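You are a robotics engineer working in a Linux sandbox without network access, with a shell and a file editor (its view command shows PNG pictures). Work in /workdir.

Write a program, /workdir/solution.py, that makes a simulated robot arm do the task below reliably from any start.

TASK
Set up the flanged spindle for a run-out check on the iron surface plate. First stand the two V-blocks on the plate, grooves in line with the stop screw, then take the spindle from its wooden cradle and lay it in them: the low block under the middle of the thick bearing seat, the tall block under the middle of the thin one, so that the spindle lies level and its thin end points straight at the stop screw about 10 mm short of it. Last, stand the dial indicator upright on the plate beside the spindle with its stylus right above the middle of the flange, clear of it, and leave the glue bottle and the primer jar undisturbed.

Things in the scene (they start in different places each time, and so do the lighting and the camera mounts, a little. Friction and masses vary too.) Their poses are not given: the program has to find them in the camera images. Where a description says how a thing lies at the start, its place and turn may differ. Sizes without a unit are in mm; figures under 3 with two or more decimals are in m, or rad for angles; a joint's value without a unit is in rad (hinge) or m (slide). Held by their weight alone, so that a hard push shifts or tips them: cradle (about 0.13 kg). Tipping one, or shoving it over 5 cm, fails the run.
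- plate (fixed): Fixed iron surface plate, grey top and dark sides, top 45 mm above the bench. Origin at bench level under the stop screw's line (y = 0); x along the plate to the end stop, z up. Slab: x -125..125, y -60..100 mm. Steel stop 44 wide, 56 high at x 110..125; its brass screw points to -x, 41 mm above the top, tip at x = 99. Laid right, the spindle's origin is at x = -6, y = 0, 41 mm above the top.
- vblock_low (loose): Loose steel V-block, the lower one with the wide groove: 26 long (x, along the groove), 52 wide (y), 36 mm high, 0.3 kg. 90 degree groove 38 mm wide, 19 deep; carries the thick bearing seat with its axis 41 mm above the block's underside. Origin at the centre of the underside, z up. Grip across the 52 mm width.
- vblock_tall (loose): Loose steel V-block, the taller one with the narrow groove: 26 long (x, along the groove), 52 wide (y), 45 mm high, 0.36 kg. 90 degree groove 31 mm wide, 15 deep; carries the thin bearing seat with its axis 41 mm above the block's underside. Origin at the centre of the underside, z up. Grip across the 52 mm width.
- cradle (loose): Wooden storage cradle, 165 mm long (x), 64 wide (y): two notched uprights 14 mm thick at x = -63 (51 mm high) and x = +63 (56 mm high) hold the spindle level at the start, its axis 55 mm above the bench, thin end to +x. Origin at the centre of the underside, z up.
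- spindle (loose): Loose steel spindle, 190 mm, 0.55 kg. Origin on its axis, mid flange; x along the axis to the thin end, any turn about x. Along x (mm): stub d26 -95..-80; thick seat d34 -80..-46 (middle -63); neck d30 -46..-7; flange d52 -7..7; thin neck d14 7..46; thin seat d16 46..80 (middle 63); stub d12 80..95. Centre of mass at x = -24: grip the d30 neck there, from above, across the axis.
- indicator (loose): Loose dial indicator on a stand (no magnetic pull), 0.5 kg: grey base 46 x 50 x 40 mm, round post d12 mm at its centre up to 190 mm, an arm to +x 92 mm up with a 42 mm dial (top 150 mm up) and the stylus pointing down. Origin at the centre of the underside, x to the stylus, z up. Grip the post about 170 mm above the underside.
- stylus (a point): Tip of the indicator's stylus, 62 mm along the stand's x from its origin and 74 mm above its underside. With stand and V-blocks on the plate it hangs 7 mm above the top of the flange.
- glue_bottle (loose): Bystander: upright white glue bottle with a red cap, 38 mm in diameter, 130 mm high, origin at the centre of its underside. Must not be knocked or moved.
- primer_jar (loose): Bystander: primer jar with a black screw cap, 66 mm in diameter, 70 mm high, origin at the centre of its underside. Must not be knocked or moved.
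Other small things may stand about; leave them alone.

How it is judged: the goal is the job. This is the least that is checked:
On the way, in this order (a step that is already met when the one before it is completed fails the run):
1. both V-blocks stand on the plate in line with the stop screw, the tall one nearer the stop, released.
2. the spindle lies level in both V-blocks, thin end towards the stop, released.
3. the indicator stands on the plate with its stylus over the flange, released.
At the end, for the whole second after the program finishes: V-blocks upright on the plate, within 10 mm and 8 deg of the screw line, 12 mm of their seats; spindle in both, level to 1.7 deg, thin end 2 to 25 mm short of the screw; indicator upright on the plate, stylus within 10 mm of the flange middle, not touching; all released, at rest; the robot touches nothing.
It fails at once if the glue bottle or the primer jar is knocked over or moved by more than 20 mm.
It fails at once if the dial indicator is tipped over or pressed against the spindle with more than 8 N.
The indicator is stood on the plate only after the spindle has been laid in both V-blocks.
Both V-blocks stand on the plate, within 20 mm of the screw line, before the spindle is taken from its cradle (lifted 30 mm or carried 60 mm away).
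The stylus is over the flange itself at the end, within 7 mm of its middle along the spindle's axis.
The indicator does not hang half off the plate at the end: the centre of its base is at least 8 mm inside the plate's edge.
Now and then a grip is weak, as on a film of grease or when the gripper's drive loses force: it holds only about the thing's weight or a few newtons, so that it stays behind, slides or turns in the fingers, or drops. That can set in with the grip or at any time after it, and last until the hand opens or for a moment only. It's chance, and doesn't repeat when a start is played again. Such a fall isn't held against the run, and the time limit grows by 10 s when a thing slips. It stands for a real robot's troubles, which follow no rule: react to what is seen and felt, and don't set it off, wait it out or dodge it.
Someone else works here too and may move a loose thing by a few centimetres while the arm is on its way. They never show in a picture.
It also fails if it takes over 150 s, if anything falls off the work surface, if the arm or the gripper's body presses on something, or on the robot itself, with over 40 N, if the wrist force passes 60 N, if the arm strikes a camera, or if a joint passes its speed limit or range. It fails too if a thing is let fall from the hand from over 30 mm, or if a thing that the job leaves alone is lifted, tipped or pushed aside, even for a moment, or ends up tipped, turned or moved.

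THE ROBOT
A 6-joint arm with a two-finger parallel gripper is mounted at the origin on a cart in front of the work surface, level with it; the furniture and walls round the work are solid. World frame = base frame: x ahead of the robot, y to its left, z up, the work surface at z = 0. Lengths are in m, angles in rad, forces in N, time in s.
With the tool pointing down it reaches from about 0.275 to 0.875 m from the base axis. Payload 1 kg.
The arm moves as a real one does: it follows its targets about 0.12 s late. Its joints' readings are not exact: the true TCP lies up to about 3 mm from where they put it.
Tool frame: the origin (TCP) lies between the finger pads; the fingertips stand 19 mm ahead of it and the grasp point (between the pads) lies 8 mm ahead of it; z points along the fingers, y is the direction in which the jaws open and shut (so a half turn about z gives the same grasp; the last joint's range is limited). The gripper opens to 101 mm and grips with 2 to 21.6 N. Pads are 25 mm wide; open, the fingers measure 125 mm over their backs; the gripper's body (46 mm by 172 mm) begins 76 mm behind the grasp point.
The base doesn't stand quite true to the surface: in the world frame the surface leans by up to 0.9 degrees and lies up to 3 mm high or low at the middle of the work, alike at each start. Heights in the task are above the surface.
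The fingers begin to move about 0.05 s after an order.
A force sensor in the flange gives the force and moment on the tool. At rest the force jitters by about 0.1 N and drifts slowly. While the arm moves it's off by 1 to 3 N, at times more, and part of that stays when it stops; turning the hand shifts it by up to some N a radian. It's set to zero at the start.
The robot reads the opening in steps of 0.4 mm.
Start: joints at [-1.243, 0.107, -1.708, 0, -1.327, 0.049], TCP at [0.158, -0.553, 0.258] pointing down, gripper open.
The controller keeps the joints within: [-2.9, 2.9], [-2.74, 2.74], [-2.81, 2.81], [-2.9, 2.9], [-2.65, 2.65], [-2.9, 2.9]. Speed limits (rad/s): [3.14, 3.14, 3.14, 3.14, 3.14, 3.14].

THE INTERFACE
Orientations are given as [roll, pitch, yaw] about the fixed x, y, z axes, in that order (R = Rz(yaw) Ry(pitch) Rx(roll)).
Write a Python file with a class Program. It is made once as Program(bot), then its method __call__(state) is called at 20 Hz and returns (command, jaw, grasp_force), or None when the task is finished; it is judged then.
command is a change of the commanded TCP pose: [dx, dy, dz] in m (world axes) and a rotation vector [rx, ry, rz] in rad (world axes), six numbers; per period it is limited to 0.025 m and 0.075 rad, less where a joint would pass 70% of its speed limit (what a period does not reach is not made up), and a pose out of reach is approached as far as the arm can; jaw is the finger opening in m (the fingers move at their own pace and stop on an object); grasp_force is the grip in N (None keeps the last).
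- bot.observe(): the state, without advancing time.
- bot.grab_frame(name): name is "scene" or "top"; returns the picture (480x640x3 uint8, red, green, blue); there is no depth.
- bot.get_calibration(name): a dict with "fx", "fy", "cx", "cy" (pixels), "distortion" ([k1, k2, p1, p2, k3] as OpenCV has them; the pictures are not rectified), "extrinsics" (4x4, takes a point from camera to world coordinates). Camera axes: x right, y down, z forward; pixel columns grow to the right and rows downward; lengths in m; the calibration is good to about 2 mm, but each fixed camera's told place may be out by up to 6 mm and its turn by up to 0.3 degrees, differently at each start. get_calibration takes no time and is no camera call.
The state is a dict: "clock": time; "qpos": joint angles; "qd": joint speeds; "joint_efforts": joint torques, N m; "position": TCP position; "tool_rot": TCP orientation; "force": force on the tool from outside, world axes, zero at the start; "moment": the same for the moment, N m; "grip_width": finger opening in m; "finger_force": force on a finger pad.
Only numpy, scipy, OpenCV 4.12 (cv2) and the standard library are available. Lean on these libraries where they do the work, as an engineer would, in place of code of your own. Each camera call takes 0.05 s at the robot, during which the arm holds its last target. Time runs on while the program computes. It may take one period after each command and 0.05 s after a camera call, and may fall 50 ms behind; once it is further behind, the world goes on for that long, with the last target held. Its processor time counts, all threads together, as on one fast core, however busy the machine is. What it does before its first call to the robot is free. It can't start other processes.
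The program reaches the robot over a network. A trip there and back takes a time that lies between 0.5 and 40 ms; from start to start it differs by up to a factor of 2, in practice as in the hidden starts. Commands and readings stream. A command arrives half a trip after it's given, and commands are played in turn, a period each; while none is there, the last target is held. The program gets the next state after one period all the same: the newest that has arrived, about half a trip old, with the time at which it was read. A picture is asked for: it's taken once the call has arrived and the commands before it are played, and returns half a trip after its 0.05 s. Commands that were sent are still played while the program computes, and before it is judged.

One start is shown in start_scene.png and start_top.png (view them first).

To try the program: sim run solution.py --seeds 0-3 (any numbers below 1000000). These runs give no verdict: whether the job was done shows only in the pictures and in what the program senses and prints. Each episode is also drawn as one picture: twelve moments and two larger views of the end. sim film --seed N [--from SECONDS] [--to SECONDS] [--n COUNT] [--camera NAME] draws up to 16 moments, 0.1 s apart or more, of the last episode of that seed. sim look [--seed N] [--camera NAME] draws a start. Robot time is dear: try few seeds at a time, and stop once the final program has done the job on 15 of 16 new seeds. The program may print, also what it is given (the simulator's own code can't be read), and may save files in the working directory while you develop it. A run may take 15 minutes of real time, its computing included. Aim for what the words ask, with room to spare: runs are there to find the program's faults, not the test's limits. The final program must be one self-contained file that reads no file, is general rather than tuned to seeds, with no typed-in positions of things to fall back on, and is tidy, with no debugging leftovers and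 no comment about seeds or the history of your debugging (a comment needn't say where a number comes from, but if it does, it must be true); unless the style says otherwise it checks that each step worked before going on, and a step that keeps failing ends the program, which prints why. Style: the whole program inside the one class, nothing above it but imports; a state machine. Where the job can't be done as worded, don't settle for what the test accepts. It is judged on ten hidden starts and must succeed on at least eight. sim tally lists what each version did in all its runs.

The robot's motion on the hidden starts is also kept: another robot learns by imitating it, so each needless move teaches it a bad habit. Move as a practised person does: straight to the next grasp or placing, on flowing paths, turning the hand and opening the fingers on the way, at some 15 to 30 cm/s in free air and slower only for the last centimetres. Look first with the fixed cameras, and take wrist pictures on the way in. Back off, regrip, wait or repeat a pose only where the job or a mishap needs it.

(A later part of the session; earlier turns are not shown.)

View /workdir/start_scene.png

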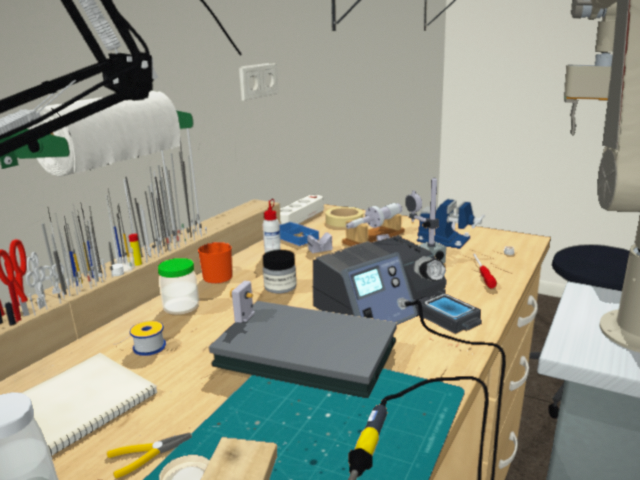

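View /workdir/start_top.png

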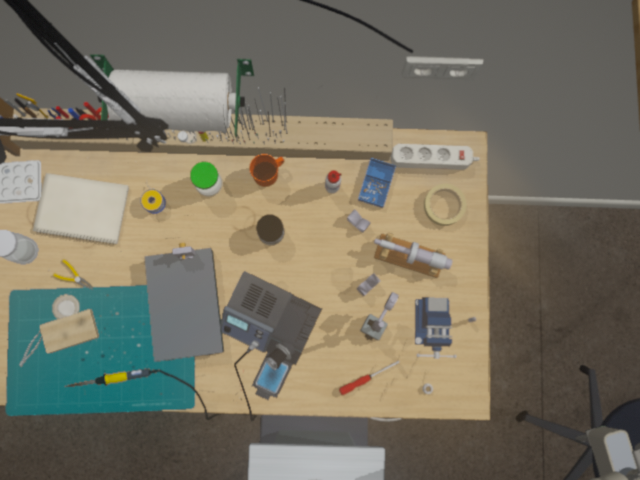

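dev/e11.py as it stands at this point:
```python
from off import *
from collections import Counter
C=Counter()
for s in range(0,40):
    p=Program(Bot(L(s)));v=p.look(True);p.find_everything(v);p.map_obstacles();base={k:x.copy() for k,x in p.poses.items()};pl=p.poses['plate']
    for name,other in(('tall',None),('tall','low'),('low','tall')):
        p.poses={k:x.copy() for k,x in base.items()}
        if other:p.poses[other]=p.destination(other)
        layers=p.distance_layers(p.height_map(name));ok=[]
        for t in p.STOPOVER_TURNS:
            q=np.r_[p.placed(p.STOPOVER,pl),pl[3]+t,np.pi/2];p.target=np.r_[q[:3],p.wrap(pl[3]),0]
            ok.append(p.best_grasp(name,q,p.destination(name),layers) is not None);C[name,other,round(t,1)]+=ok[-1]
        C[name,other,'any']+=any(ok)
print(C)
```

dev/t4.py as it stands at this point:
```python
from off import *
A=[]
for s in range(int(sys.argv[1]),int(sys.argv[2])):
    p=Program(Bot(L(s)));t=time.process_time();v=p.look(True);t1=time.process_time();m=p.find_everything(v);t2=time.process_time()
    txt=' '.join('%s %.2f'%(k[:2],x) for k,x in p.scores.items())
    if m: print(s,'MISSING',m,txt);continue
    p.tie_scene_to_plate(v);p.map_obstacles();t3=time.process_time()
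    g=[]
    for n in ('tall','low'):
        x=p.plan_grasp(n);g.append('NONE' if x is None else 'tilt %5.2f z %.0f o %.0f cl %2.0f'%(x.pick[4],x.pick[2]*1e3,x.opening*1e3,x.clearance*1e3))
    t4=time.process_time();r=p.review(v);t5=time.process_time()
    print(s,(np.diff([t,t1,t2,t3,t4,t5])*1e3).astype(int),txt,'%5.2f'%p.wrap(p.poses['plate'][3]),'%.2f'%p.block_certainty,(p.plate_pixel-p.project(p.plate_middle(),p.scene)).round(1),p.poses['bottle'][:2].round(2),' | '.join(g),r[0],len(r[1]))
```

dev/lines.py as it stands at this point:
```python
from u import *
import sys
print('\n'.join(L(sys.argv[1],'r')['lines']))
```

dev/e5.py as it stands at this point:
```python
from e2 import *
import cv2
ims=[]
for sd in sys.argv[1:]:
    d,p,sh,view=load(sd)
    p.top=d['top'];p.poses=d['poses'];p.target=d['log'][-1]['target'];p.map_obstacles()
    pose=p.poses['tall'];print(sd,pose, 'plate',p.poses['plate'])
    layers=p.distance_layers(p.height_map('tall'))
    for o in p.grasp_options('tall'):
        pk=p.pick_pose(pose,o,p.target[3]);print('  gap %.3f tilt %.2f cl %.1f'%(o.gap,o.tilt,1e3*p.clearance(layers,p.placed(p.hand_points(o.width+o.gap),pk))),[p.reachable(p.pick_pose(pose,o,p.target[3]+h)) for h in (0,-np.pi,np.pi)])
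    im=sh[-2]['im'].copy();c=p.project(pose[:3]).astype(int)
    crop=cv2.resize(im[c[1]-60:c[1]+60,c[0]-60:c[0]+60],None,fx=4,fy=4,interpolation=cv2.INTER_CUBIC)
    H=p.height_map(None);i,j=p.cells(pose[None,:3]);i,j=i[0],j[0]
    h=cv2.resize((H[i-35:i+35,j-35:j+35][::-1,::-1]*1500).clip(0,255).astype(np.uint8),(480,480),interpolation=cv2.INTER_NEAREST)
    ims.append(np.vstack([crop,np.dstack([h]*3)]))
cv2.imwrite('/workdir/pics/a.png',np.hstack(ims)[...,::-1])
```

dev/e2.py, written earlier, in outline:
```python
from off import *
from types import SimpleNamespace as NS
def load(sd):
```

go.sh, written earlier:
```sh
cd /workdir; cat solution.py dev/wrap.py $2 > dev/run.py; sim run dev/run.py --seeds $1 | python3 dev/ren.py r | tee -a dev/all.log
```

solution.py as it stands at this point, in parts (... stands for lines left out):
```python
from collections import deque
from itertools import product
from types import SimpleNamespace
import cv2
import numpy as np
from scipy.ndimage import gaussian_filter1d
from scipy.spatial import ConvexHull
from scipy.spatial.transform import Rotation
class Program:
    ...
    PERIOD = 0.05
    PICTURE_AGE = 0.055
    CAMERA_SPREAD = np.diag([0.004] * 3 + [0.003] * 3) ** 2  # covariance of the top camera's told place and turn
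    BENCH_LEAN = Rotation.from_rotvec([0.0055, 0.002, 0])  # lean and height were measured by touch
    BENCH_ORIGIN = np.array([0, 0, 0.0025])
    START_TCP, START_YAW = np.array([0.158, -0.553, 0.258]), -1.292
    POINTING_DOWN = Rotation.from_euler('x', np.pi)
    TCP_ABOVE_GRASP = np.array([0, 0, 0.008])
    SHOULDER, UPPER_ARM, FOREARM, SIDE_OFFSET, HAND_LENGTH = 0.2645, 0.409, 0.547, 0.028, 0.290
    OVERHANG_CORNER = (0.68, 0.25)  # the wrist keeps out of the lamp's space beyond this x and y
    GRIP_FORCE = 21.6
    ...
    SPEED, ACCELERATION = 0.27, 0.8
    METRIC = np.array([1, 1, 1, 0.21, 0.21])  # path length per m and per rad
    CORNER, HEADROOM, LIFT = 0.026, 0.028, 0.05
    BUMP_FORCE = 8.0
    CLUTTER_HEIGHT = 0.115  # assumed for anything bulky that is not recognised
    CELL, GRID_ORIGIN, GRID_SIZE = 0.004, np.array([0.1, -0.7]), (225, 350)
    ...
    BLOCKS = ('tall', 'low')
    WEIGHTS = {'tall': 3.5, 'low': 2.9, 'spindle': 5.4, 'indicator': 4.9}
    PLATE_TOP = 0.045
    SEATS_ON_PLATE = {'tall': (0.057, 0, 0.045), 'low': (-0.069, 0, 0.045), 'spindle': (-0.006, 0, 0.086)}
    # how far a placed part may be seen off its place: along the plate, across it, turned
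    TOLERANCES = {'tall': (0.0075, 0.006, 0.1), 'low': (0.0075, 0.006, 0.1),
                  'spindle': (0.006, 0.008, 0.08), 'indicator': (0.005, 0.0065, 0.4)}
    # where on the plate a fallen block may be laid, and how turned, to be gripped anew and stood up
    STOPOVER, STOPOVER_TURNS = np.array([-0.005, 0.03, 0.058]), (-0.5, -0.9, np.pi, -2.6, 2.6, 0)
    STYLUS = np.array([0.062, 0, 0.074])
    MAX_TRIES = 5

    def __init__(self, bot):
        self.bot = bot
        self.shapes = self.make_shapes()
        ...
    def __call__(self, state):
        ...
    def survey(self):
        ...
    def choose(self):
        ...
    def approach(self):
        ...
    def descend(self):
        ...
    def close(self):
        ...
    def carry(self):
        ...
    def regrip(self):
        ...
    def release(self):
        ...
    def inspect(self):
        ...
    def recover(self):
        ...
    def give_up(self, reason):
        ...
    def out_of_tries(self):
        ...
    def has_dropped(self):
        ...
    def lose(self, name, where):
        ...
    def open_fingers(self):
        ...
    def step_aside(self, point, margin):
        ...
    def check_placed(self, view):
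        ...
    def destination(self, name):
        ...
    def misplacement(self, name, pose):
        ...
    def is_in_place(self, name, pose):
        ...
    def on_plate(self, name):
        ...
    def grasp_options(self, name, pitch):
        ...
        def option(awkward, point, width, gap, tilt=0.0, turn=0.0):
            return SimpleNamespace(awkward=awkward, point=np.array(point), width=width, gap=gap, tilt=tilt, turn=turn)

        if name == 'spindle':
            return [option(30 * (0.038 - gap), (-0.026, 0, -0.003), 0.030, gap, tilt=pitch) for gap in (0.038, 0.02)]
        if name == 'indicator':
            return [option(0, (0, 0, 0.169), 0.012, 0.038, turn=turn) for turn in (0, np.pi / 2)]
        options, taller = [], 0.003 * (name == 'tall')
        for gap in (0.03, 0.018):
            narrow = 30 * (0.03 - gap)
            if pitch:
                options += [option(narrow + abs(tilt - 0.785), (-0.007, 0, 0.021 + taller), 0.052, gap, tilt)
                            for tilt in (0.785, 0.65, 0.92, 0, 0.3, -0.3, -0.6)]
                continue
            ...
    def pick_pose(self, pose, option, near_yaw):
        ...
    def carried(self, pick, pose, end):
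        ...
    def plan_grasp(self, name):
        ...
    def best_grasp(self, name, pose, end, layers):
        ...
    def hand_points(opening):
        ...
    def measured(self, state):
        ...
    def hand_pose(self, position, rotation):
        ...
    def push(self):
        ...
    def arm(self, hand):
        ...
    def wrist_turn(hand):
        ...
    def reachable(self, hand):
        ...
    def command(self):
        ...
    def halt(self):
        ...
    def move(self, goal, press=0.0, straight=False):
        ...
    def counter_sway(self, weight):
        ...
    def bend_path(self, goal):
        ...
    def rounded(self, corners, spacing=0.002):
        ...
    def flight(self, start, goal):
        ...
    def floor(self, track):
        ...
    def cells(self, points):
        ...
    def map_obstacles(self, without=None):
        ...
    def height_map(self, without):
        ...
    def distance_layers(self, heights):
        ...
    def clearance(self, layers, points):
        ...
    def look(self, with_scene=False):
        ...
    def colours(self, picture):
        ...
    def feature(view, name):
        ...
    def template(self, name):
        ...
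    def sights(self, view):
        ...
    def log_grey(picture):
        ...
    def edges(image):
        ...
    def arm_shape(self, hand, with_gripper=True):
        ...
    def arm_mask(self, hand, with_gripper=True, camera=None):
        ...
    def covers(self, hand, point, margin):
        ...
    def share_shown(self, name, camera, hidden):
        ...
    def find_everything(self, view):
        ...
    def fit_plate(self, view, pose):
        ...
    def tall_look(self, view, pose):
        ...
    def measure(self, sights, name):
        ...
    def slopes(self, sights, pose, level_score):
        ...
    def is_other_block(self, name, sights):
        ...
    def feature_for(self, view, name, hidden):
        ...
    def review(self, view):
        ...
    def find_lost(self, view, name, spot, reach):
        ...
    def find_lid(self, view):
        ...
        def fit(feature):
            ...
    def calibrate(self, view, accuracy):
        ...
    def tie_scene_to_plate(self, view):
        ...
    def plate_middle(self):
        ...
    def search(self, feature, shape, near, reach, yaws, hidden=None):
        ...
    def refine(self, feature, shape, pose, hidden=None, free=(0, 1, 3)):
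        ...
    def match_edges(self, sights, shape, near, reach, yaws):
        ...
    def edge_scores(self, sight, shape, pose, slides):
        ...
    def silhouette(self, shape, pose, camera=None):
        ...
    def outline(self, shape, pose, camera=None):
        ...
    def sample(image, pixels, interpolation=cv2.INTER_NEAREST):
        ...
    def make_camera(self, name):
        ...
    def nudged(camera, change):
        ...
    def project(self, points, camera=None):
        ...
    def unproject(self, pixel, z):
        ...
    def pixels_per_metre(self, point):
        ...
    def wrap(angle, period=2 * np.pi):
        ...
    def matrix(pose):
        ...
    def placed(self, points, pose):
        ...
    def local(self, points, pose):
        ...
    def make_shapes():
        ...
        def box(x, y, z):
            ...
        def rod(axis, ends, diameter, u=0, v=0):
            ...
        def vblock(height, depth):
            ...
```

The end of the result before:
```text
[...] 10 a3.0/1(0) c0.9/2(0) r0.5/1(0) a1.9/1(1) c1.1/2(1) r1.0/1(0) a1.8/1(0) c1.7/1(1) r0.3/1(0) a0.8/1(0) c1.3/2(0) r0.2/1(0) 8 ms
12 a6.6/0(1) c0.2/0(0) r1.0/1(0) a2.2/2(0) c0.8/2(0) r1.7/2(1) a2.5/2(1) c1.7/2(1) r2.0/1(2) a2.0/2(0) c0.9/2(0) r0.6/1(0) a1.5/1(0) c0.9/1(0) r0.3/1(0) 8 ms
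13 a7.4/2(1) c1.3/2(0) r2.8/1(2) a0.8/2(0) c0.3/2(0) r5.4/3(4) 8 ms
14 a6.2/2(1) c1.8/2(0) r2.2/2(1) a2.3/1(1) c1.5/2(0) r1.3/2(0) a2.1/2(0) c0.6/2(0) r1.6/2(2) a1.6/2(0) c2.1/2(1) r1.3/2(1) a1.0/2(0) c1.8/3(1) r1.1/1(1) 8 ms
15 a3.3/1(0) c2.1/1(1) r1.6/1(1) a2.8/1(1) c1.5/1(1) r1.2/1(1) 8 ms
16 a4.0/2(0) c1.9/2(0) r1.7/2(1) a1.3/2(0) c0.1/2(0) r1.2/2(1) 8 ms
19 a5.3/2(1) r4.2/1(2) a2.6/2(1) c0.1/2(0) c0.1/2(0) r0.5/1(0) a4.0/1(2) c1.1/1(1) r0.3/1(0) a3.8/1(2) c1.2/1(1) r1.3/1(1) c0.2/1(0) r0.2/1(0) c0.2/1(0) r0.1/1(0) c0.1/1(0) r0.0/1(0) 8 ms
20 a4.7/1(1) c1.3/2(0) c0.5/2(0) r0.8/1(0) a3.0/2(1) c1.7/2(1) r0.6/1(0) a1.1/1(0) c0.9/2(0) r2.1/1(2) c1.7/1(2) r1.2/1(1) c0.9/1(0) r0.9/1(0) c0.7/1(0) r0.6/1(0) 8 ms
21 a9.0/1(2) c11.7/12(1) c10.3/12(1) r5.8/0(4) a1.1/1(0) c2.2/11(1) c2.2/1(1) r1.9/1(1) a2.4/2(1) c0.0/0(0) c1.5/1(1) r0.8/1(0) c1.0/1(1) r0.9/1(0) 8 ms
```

```bash
cd /workdir && sed -i 's/(-0.5, -0.9, np.pi, -2.6, 2.6, 0)/(-0.5, -0.35, -0.2, -0.65, np.pi, 2.9, 3.35)/' solution.py && cd dev && python3 e11.py; python3 t4.py 0 60 | grep -n "NONE\|MISSING" | cut -c1-250
```

```text
Counter({('low', 'tall', 'any'): 38, ('low', 'tall', -0.5): 34, ('low', 'tall', 3.1): 33, ('low', 'tall', -0.7): 32, ('tall', None, -0.5): 30, ('tall', None, 'any'): 30, ('tall', 'low', -0.5): 30, ('tall', 'low', 'any'): 30, ('low', 'tall', -0.3): 27, ('tall', None, -0.7): 26, ('tall', None, 3.1): 26, ('tall', 'low', -0.7): 26, ('tall', 'low', 3.1): 26, ('low', 'tall', 3.4): 22, ('tall', None, -0.3): 19, ('tall', 'low', -0.3): 19, ('tall', None, 3.4): 17, ('tall', 'low', 3.4): 17, ('low', 'tall', -0.2): 10, ('tall', None, -0.2): 3, ('tall', 'low', -0.2): 3, ('tall', None, 2.9): 0, ('tall', 'low', 2.9): 0, ('low', 'tall', 2.9): 0})
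```

```bash
cd /workdir && sed -i 's/(-0.5, -0.35, -0.2, -0.65, np.pi, 2.9, 3.35)/(-0.5, np.pi, -0.35, -0.65)/' solution.py && bash dev/go.sh 19-21 dev/x4.py
```

```text
seed 19: ran (46.66 s, 0.58 s of it while the program computed)
  peaks (forces smoothed over 0.04 s; joint_speed as a share of its limit): {'wrist_N': 7.28, 'joint_speed': 0.59}
  printed:
    0.0:app/ta (look 0.27 s0.4 @0.157) 5.0:reg/ta 8.6:app/lo (look 0.53 s0.7 @0.163) (id 0.76/0.43) [ta 0.80 d[-0.5 -0.9] off[0.7 1.8]] 12.6:rec/lo (look 0.74 s1.0 @0.208) 13.6:app/lo (look 0.61 s0.8 @0.126) 20.1:app/lo 26.1:app/sp (look 0.45 s0.5 @0.105) [lo 0.84 d[1.7 1.9] off[1.8 2.7]] 30.4:reg/sp 35.4:app/in (look 0.41 s0.5 @0.251) [sp 0.69 d[-0.5 -0.8] off[0.1 0.8]] [in 0.69 d[ 0.9 -0.5] off[0.6 1.8]] 45.0:fin/in
seed 20: ran (15.67 s, 0.5 s of it while the program computed)
  peaks (forces smoothed over 0.04 s; joint_speed as a share of its limit): {'wrist_N': 5.25, 'joint_speed': 0.25}; upsets: ['vblock_low was moved 26 mm at 3.1 s']
  printed:
    Stopped in state "choose": there is no free way to grasp the low.
    0.0:app/ta (look 0.70 s0.8 @0.269) 5.3:reg/ta 8.7:app/lo (look 0.38 s0.4 @0.149) (id 0.92/0.62) [ta 0.96 d[0. 0.] off[0.3 0.1]] 13.1:rec/lo (look 0.73 s1.0 @0.236) 14.2:fin/lo
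seed 21: ran (52.56 s, 0.66 s of it while the program computed)
  peaks (forces smoothed over 0.04 s; joint_speed as a share of its limit): {'wrist_N': 7.16, 'joint_speed': 0.6}
  printed:
    0.0:app/ta (look 0.39 s0.5 @0.274) 4.3:reg/ta 8.9:app/lo (look 0.78 s1.0 @0.139) (id 1.09/0.78) [ta 0.87 d[ 4.6 -1.1] off[8.4 5.6]] 11.7:app/ta 16.2:app/lo (look 0.56 s0.7 @0.134) (id 0.97/0.68) [ta 0.81 d[-0.5 -0.8] off[2.8 3.1]] 20.3:rec/lo (look 0.72 s1.0 @0.188) 21.2:app/lo (look 0.72 s1.0 @0.137) 28.0:app/lo 34.0:app/sp (look 0.50 s0.5 @0.109) [lo 0.81 d[1.4 3.2] off[1.7 4.1]] 38.1:reg/sp 43.0:app/in (look 0.67 s0.9 @0.253) [sp 0.70 d[ 1.3 -2.6] off[2.1 2.6]] [in 0.61 d[1.4 0.3] off[2.6 1.3]] 50.9:fin/in
seed 19 drawn, picture: /workdir/pics/film_102_19.png
seed 20 drawn, picture: /workdir/pics/film_102_20.png
seed 21 drawn, picture: /workdir/pics/film_102_21.png
3 run
```

View /workdir/pics/film_102_21.png

```bash
cd /workdir && python3 dev/lines.py 21 | cut -c1-200 | head -32; sed -i "s/'tall'/NAME/g; s/p.grasp_options(NAME)/p.grasp_options(NAME,pose[4])/; s/^ims=\[\]/ims=[];NAME='low'/" dev/e5.py; cd dev; python3 e5.py 20; sim tally | tail -3
```

View /workdir/pics/a.png

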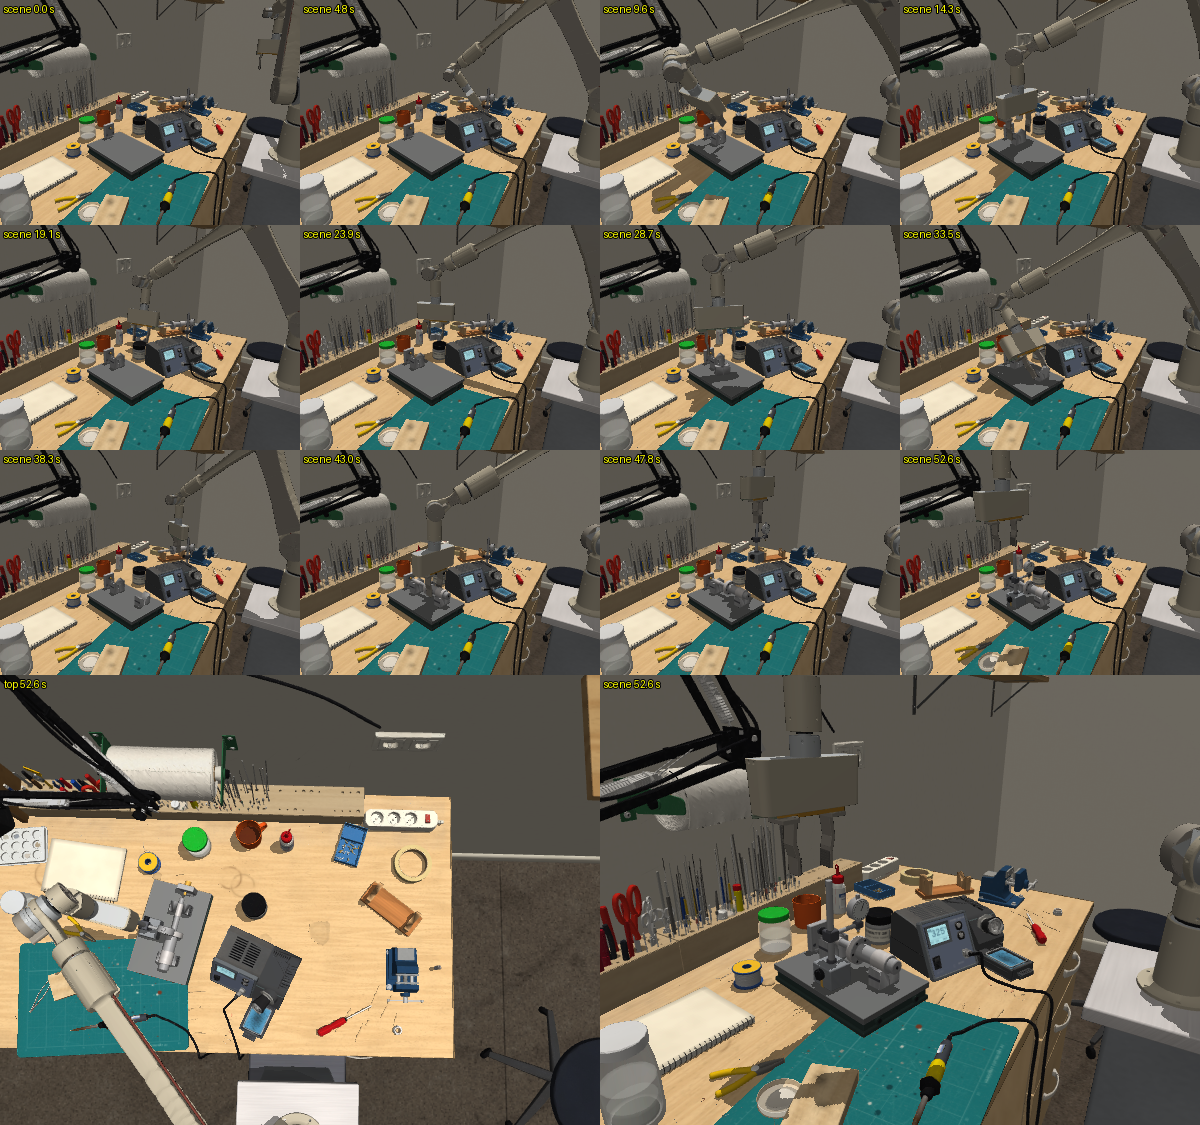

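```text
0.00 survey None [0. 0. 0. 0. 0.] None
0.00 choose None [ 0.158 -0.551  0.245 -1.293  0.003] None
0.00 approach tall [ 0.158 -0.551  0.245 -1.293  0.003] (array([ 0.519, -0.157,  0.026, -2.508, -0.62 ]), 0.044, 0.008, None)
      dbg (array([-5.752, -6.921]), array([-0.921,  0.877]), 2.0795923176569673)
      dbg4 (0.3904609680175781, array([  -2.533,    4.839,    0.   , -300.   ,    0.   ]), 0.2740364211382316, 0.4714285714285714)
2.46 descend tall [ 0.413 -0.275  0.208 -2.135 -0.423] (array([ 0.512, -0.163,  0.026, -2.508, -0.62 ]), 0.044, 0.008, None)
3.96 close tall [ 0.514 -0.162  0.028 -2.508 -0.618] (array([ 0.512, -0.163,  0.026, -2.508, -0.62 ]), 0.044, 0.008, None)
      dbg (array([ 8.578, -7.915]), array([-9.573,  6.522]), 1.3304169502716745)
4.22 carry tall [ 0.514 -0.162  0.026 -2.508 -0.618] (array([ 0.514, -0.162,  0.026, -2.508, -0.62 ]), 0.044, 0.008, None)
4.27 regrip tall [ 0.514 -0.162  0.026 -2.508 -0.618] (array([ 0.514, -0.162,  0.026, -2.508, -0.62 ]), 0.044, 0.008, None)
4.62 descend tall [ 0.513 -0.162  0.025 -2.507 -0.621] (array([ 0.514, -0.162,  0.026, -2.508, -0.62 ]), 0.044, 0.008, None)
4.72 close tall [ 0.513 -0.162  0.026 -2.507 -0.621] (array([ 0.514, -0.162,  0.026, -2.508, -0.62 ]), 0.044, 0.008, None)
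      dbg (array([ 8.365, -5.963]), array([-10.132,   6.872]), 0.6974821233359927)
4.97 carry tall [ 0.514 -0.162  0.026 -2.507 -0.62 ] (array([ 0.514, -0.162,  0.026, -2.508, -0.62 ]), 0.044, 0.008, None)
8.78 release tall [ 0.584  0.322  0.071 -1.807 -0.62 ] (array([ 0.514, -0.162,  0.026, -2.508, -0.62 ]), 0.044, 0.008, None)
      dbg (array([-5.331,  1.868]), array([-0.055,  0.51 ]), 3.505639533530678)
8.94 choose tall [ 0.584  0.322  0.072 -1.809 -0.621] (array([ 0.514, -0.162,  0.026, -2.508, -0.62 ]), 0.044, 0.008, None)
8.94 approach low [ 0.584  0.322  0.072 -1.809 -0.621] (array([ 0.685, -0.005,  0.025, -1.468,  0.25 ]), 0.08199999999999999, 0.018, None)
      dbg (array([ 0.563, -0.852]), array([-1.068,  1.27 ]), 0.1027649256110845)
      dbg4 (0.7821106910705566, array([-2.506, -0.052,  0.   ,  0.   ,  0.   ]), 0.13917305148171888, 1.0)
10.86 descend low [ 0.668  0.045  0.107 -1.528  0.097] (array([ 0.685, -0.005,  0.025, -1.468,  0.25 ]), 0.08199999999999999, 0.018, None)
11.56 close low [ 0.686 -0.004  0.029 -1.465  0.249] (array([ 0.685, -0.005,  0.025, -1.468,  0.25 ]), 0.08199999999999999, 0.018, None)
      dbg (array([0.009, 2.183]), array([-2.201, -4.366]), 0.5306661617241615)
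      dbg3 (1.0940131, 0.78057003, 1.0664374)
      dbg2 ('tall', 0.8714563, array([ 4.574, -1.06 ]), 0.06000000000000005, array([8.374, 5.602, 0.   ]))
11.66 choose low [ 0.686 -0.004  0.026 -1.466  0.249] (array([ 0.685, -0.005,  0.025, -1.468,  0.25 ]), 0.08199999999999999, 0.018, None)
11.66 approach tall [ 0.686 -0.004  0.026 -1.466  0.249] (array([ 0.579,  0.321,  0.073, -0.176, -0.   ]), 0.08199999999999999, 0.017, None)
13.48 descend tall [ 0.618  0.205  0.151 -0.646  0.09 ] (array([ 0.579,  0.321,  0.073, -0.176, -0.   ]), 0.08199999999999999, 0.017, None)
14.48 close tall [ 0.579  0.322  0.076 -0.176 -0.   ] (array([ 0.579,  0.321,  0.073, -0.176, -0.   ]), 0.08199999999999999, 0.017, None)
      dbg (array([1.722, 1.284]), array([-1.057, -0.731]), 1.4284158231057442)
14.80 carry tall [ 0.579  0.321  0.073 -0.175 -0.001] (array([ 0.579,  0.321,  0.073, -0.176, -0.   ]), 0.08199999999999999, 0.017, None)
16.05 release tall [ 0.589  0.316  0.073 -0.235 -0.002] (array([ 0.579,  0.321,  0.073, -0.176, -0.   ]), 0.08199999999999999, 0.017, None)
20 [ 0.697 -0.108  0.013  0.013  1.571] plate [ 0.493  0.318  0.    -0.003  0.   ]
  gap 0.030 tilt 0.79 cl 0.0 [np.False_, np.False_, np.False_]
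  gap 0.030 tilt 0.65 cl 0.0 [np.False_, np.False_, np.False_]
  gap 0.030 tilt 0.92 cl 0.0 [np.False_, np.False_, np.False_]
  gap 0.018 tilt 0.79 cl 0.0 [np.False_, np.False_, np.False_]
  gap 0.030 tilt 0.30 cl 0.0 [np.False_, np.False_, np.False_]
  gap 0.018 tilt 0.65 cl 0.0 [np.False_, np.False_, np.False_]
  gap 0.018 tilt 0.92 cl 0.0 [np.False_, np.False_, np.False_]
  gap 0.030 tilt 0.00 cl 0.0 [np.True_, np.False_, np.False_]
  gap 0.018 tilt 0.30 cl 0.0 [np.False_, np.False_, np.False_]
  gap 0.030 tilt -0.30 cl 0.0 [np.True_, np.False_, np.False_]
  gap 0.018 tilt 0.00 cl 0.0 [np.True_, np.False_, np.False_]
  gap 0.030 tilt -0.60 cl 0.0 [np.False_, np.False_, np.False_]
  gap 0.018 tilt -0.30 cl 0.0 [np.True_, np.False_, np.False_]
  gap 0.018 tilt -0.60 cl 0.0 [np.False_, np.False_, np.False_]
version 12, dev/run.py: 3 runs, on seeds 19-21; peak wrist force 6 N, highest fall 67 mm, largest shift of a thing to be left alone 0 mm
version 13, dev/run.py: 3 runs, on seeds 19-21; peak wrist force 7 N, highest fall 67 mm, largest shift of a thing to be left alone 1 mm
The program as it stands hasn't run.
```

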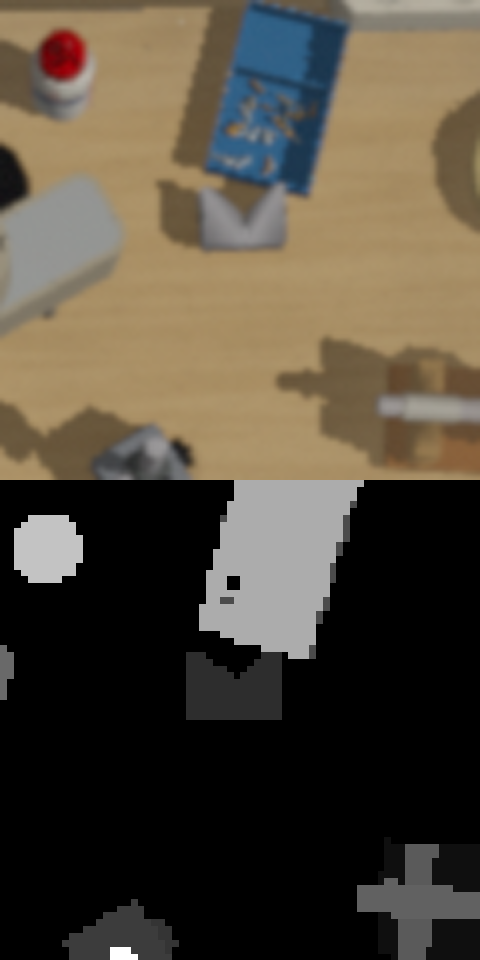

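```bash
cd /workdir && python3 - <<'E'
s=open('solution.py').read()
a="""                options += [option(narrow + abs(tilt - 0.785), (-0.007, 0, 0.021 + taller), 0.052, gap, tilt)
                            for tilt in (0.785, 0.65, 0.92, 0, 0.3, -0.3, -0.6)]
"""
b="""                for tilt, aside in product((0.785, 0.65, 0.92, 0, 0.3, -0.3, -0.6), (0, -0.01, 0.007)):
                    awkward = narrow + abs(tilt - 0.785) + 100 * abs(aside)
                    options.append(option(awkward, (-0.007, 0, 0.021 + taller + aside), 0.052, gap, tilt))
"""
assert a in s
open('solution.py','w').write(s.replace(a,b))
E
cd dev; cat > e13.py <<'E'
from e2 import *
for a in sys.argv[1:]:
    sd,n=a.split(':');d,p,sh,view=load(sd)
    p.top=d['top'];p.poses=d['poses'];p.target=d['log'][-1]['target'];p.map_obstacles();t=time.process_time();print(sd,p.plan_grasp(n),time.process_time()-t)
E
python3 e13.py 20:low 13:tall 15:tall; cd ..; sed "s/WHAT/'spindle'/;s/LO,HI/.1,.95/" dev/inj.py > dev/x2.py; bash dev/go.sh 22-25 dev/x2.py
```

```text
20 namespace(option=namespace(awkward=2.085, point=array([-0.007,  0.   ,  0.011]), width=0.052, gap=0.03, tilt=-0.3, turn=0.0), opening=0.08199999999999999, pick=array([ 0.708, -0.108,  0.02 ,  0.013, -0.3  ]), end_yaw=np.float64(-0.5027681177161862), stopover=array([ 0.488,  0.348,  0.058, -0.503,  1.571]), clearance=np.float64(0.00800000037997961)) 0.10383907999999997
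13 None 0.23660674199999998
15 None 0.255260716
seed 22: ran (30.81 s, 0.46 s of it while the program computed)
  peaks (forces smoothed over 0.04 s; joint_speed as a share of its limit): {'wrist_N': 7.77, 'joint_speed': 0.43}
  printed:
    0.0:app/ta (look 0.55 s0.8 @0.237) 7.6:app/lo (look 0.60 s0.8 @0.154) (id 0.71/0.50) [ta 0.66 d[0.8 2.1] off[1.7 2.8]] 13.6:app/sp (look 0.39 s0.4 @0.125) [lo 0.85 d[-1.2  2.9] off[2.  0.7]] 21.0:app/in (look 0.60 s0.8 @0.251) [sp 0.80 d[ 1.4 -0.8] off[3.  1.6]] [in 0.68 d[-4.2  0.3] off[2.4 5.4]] 29.2:fin/in
seed 23: ran (32.12 s, 0.49 s of it while the program computed)
  peaks (forces smoothed over 0.04 s; joint_speed as a share of its limit): {'wrist_N': 7.28, 'joint_speed': 0.7}; upsets: ['vblock_low was moved 27 mm at 3.7 s']
  printed:
    0.0:app/ta (look 0.83 s1.0 @0.140) 9.3:app/lo (look 0.52 s0.6 @0.158) (id 0.86/0.47) [ta 0.66 d[-1.4 -0.3] off[1.4 2.3]] 14.4:app/sp (look 0.43 s0.5 @0.147) [lo 0.60 d[0.5 0.8] off[1.3 0.9]] 22.7:app/in (look 0.54 s0.7 @0.249) [sp 0.88 d[-1.1  1.9] off[1.  1.1]] [in 0.62 d[1.6 2.5] off[2.3 2.6]] 30.5:fin/in
seed 24: ran (35.22 s, 0.63 s of it while the program computed)
  peaks (forces smoothed over 0.04 s; joint_speed as a share of its limit): {'wrist_N': 8.43, 'joint_speed': 0.29}; upsets: ['vblock_low was moved 35 mm at 3.1 s']
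  printed:
    0.0:app/ta (look 0.37 s0.6 @0.183) 7.6:app/lo (look 0.65 s0.8 @0.166) (id 1.11/0.59) [ta 0.96 d[-0.7  2.1] off[2.  2.8]] 13.9:app/sp (look 0.39 s0.4 @0.121) [lo 0.84 d[ 1.4 -1.4] off[0.8 2.1]] 18.6:rec/sp (look 0.73 s0.9 @0.166) 19.4:app/sp (look 0.50 s0.6 @0.103) [lo 0.87 d[ 0.7 -1.4] off[0.7 2.3]] [ta 0.96 d[-0.   2.1] off[1.8 2.9]] 25.4:app/in (look 0.46 s0.8 @0.254) [sp 0.89 d[0.7 0. ] off[1.5 1.3]] [in 0.54 d[-1.4  0.7] off[0.6 1.3]] 33.6:fin/in
seed 25: ran (42.18 s, 1.03 s of it while the program computed)
  peaks (forces smoothed over 0.04 s; joint_speed as a share of its limit): {'wrist_N': 8.07, 'joint_speed': 0.45}
  printed:
    0.0:app/ta (look 0.71 s0.9 @0.205) 8.0:app/lo (look 0.63 s0.7 @0.149) (id 0.85/0.77) [ta 0.79 d[ 0.1 -0.7] off[0.  1.9]] 14.8:app/sp (look 0.39 s0.5 @0.209) [lo 0.96 d[1.2 2.2] off[0.9 2.3]] 21.9:rec/sp (look 0.86 s1.0 @0.485) 25.0:app/sp (look 0.54 s0.6 @0.150) [lo 0.99 d[-0.1  1.4] off[0.2 1.8]] [ta 0.67 d[ 0.8 -0.6] off[0.6 2.7]] 32.1:app/in (look 0.51 s0.7 @0.255) [sp 0.77 d[ 0.1 -1.4] off[0.7 2.2]] [in 0.50 d[2.1 0.2] off[0.4 0.3]] 40.5:fin/in
seed 22 drawn, picture: /workdir/pics/film_106_22.png
seed 23 drawn, picture: /workdir/pics/film_106_23.png
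seed 24 drawn, picture: /workdir/pics/film_106_24.png
seed 25 drawn, picture: /workdir/pics/film_106_25.png
4 run
```

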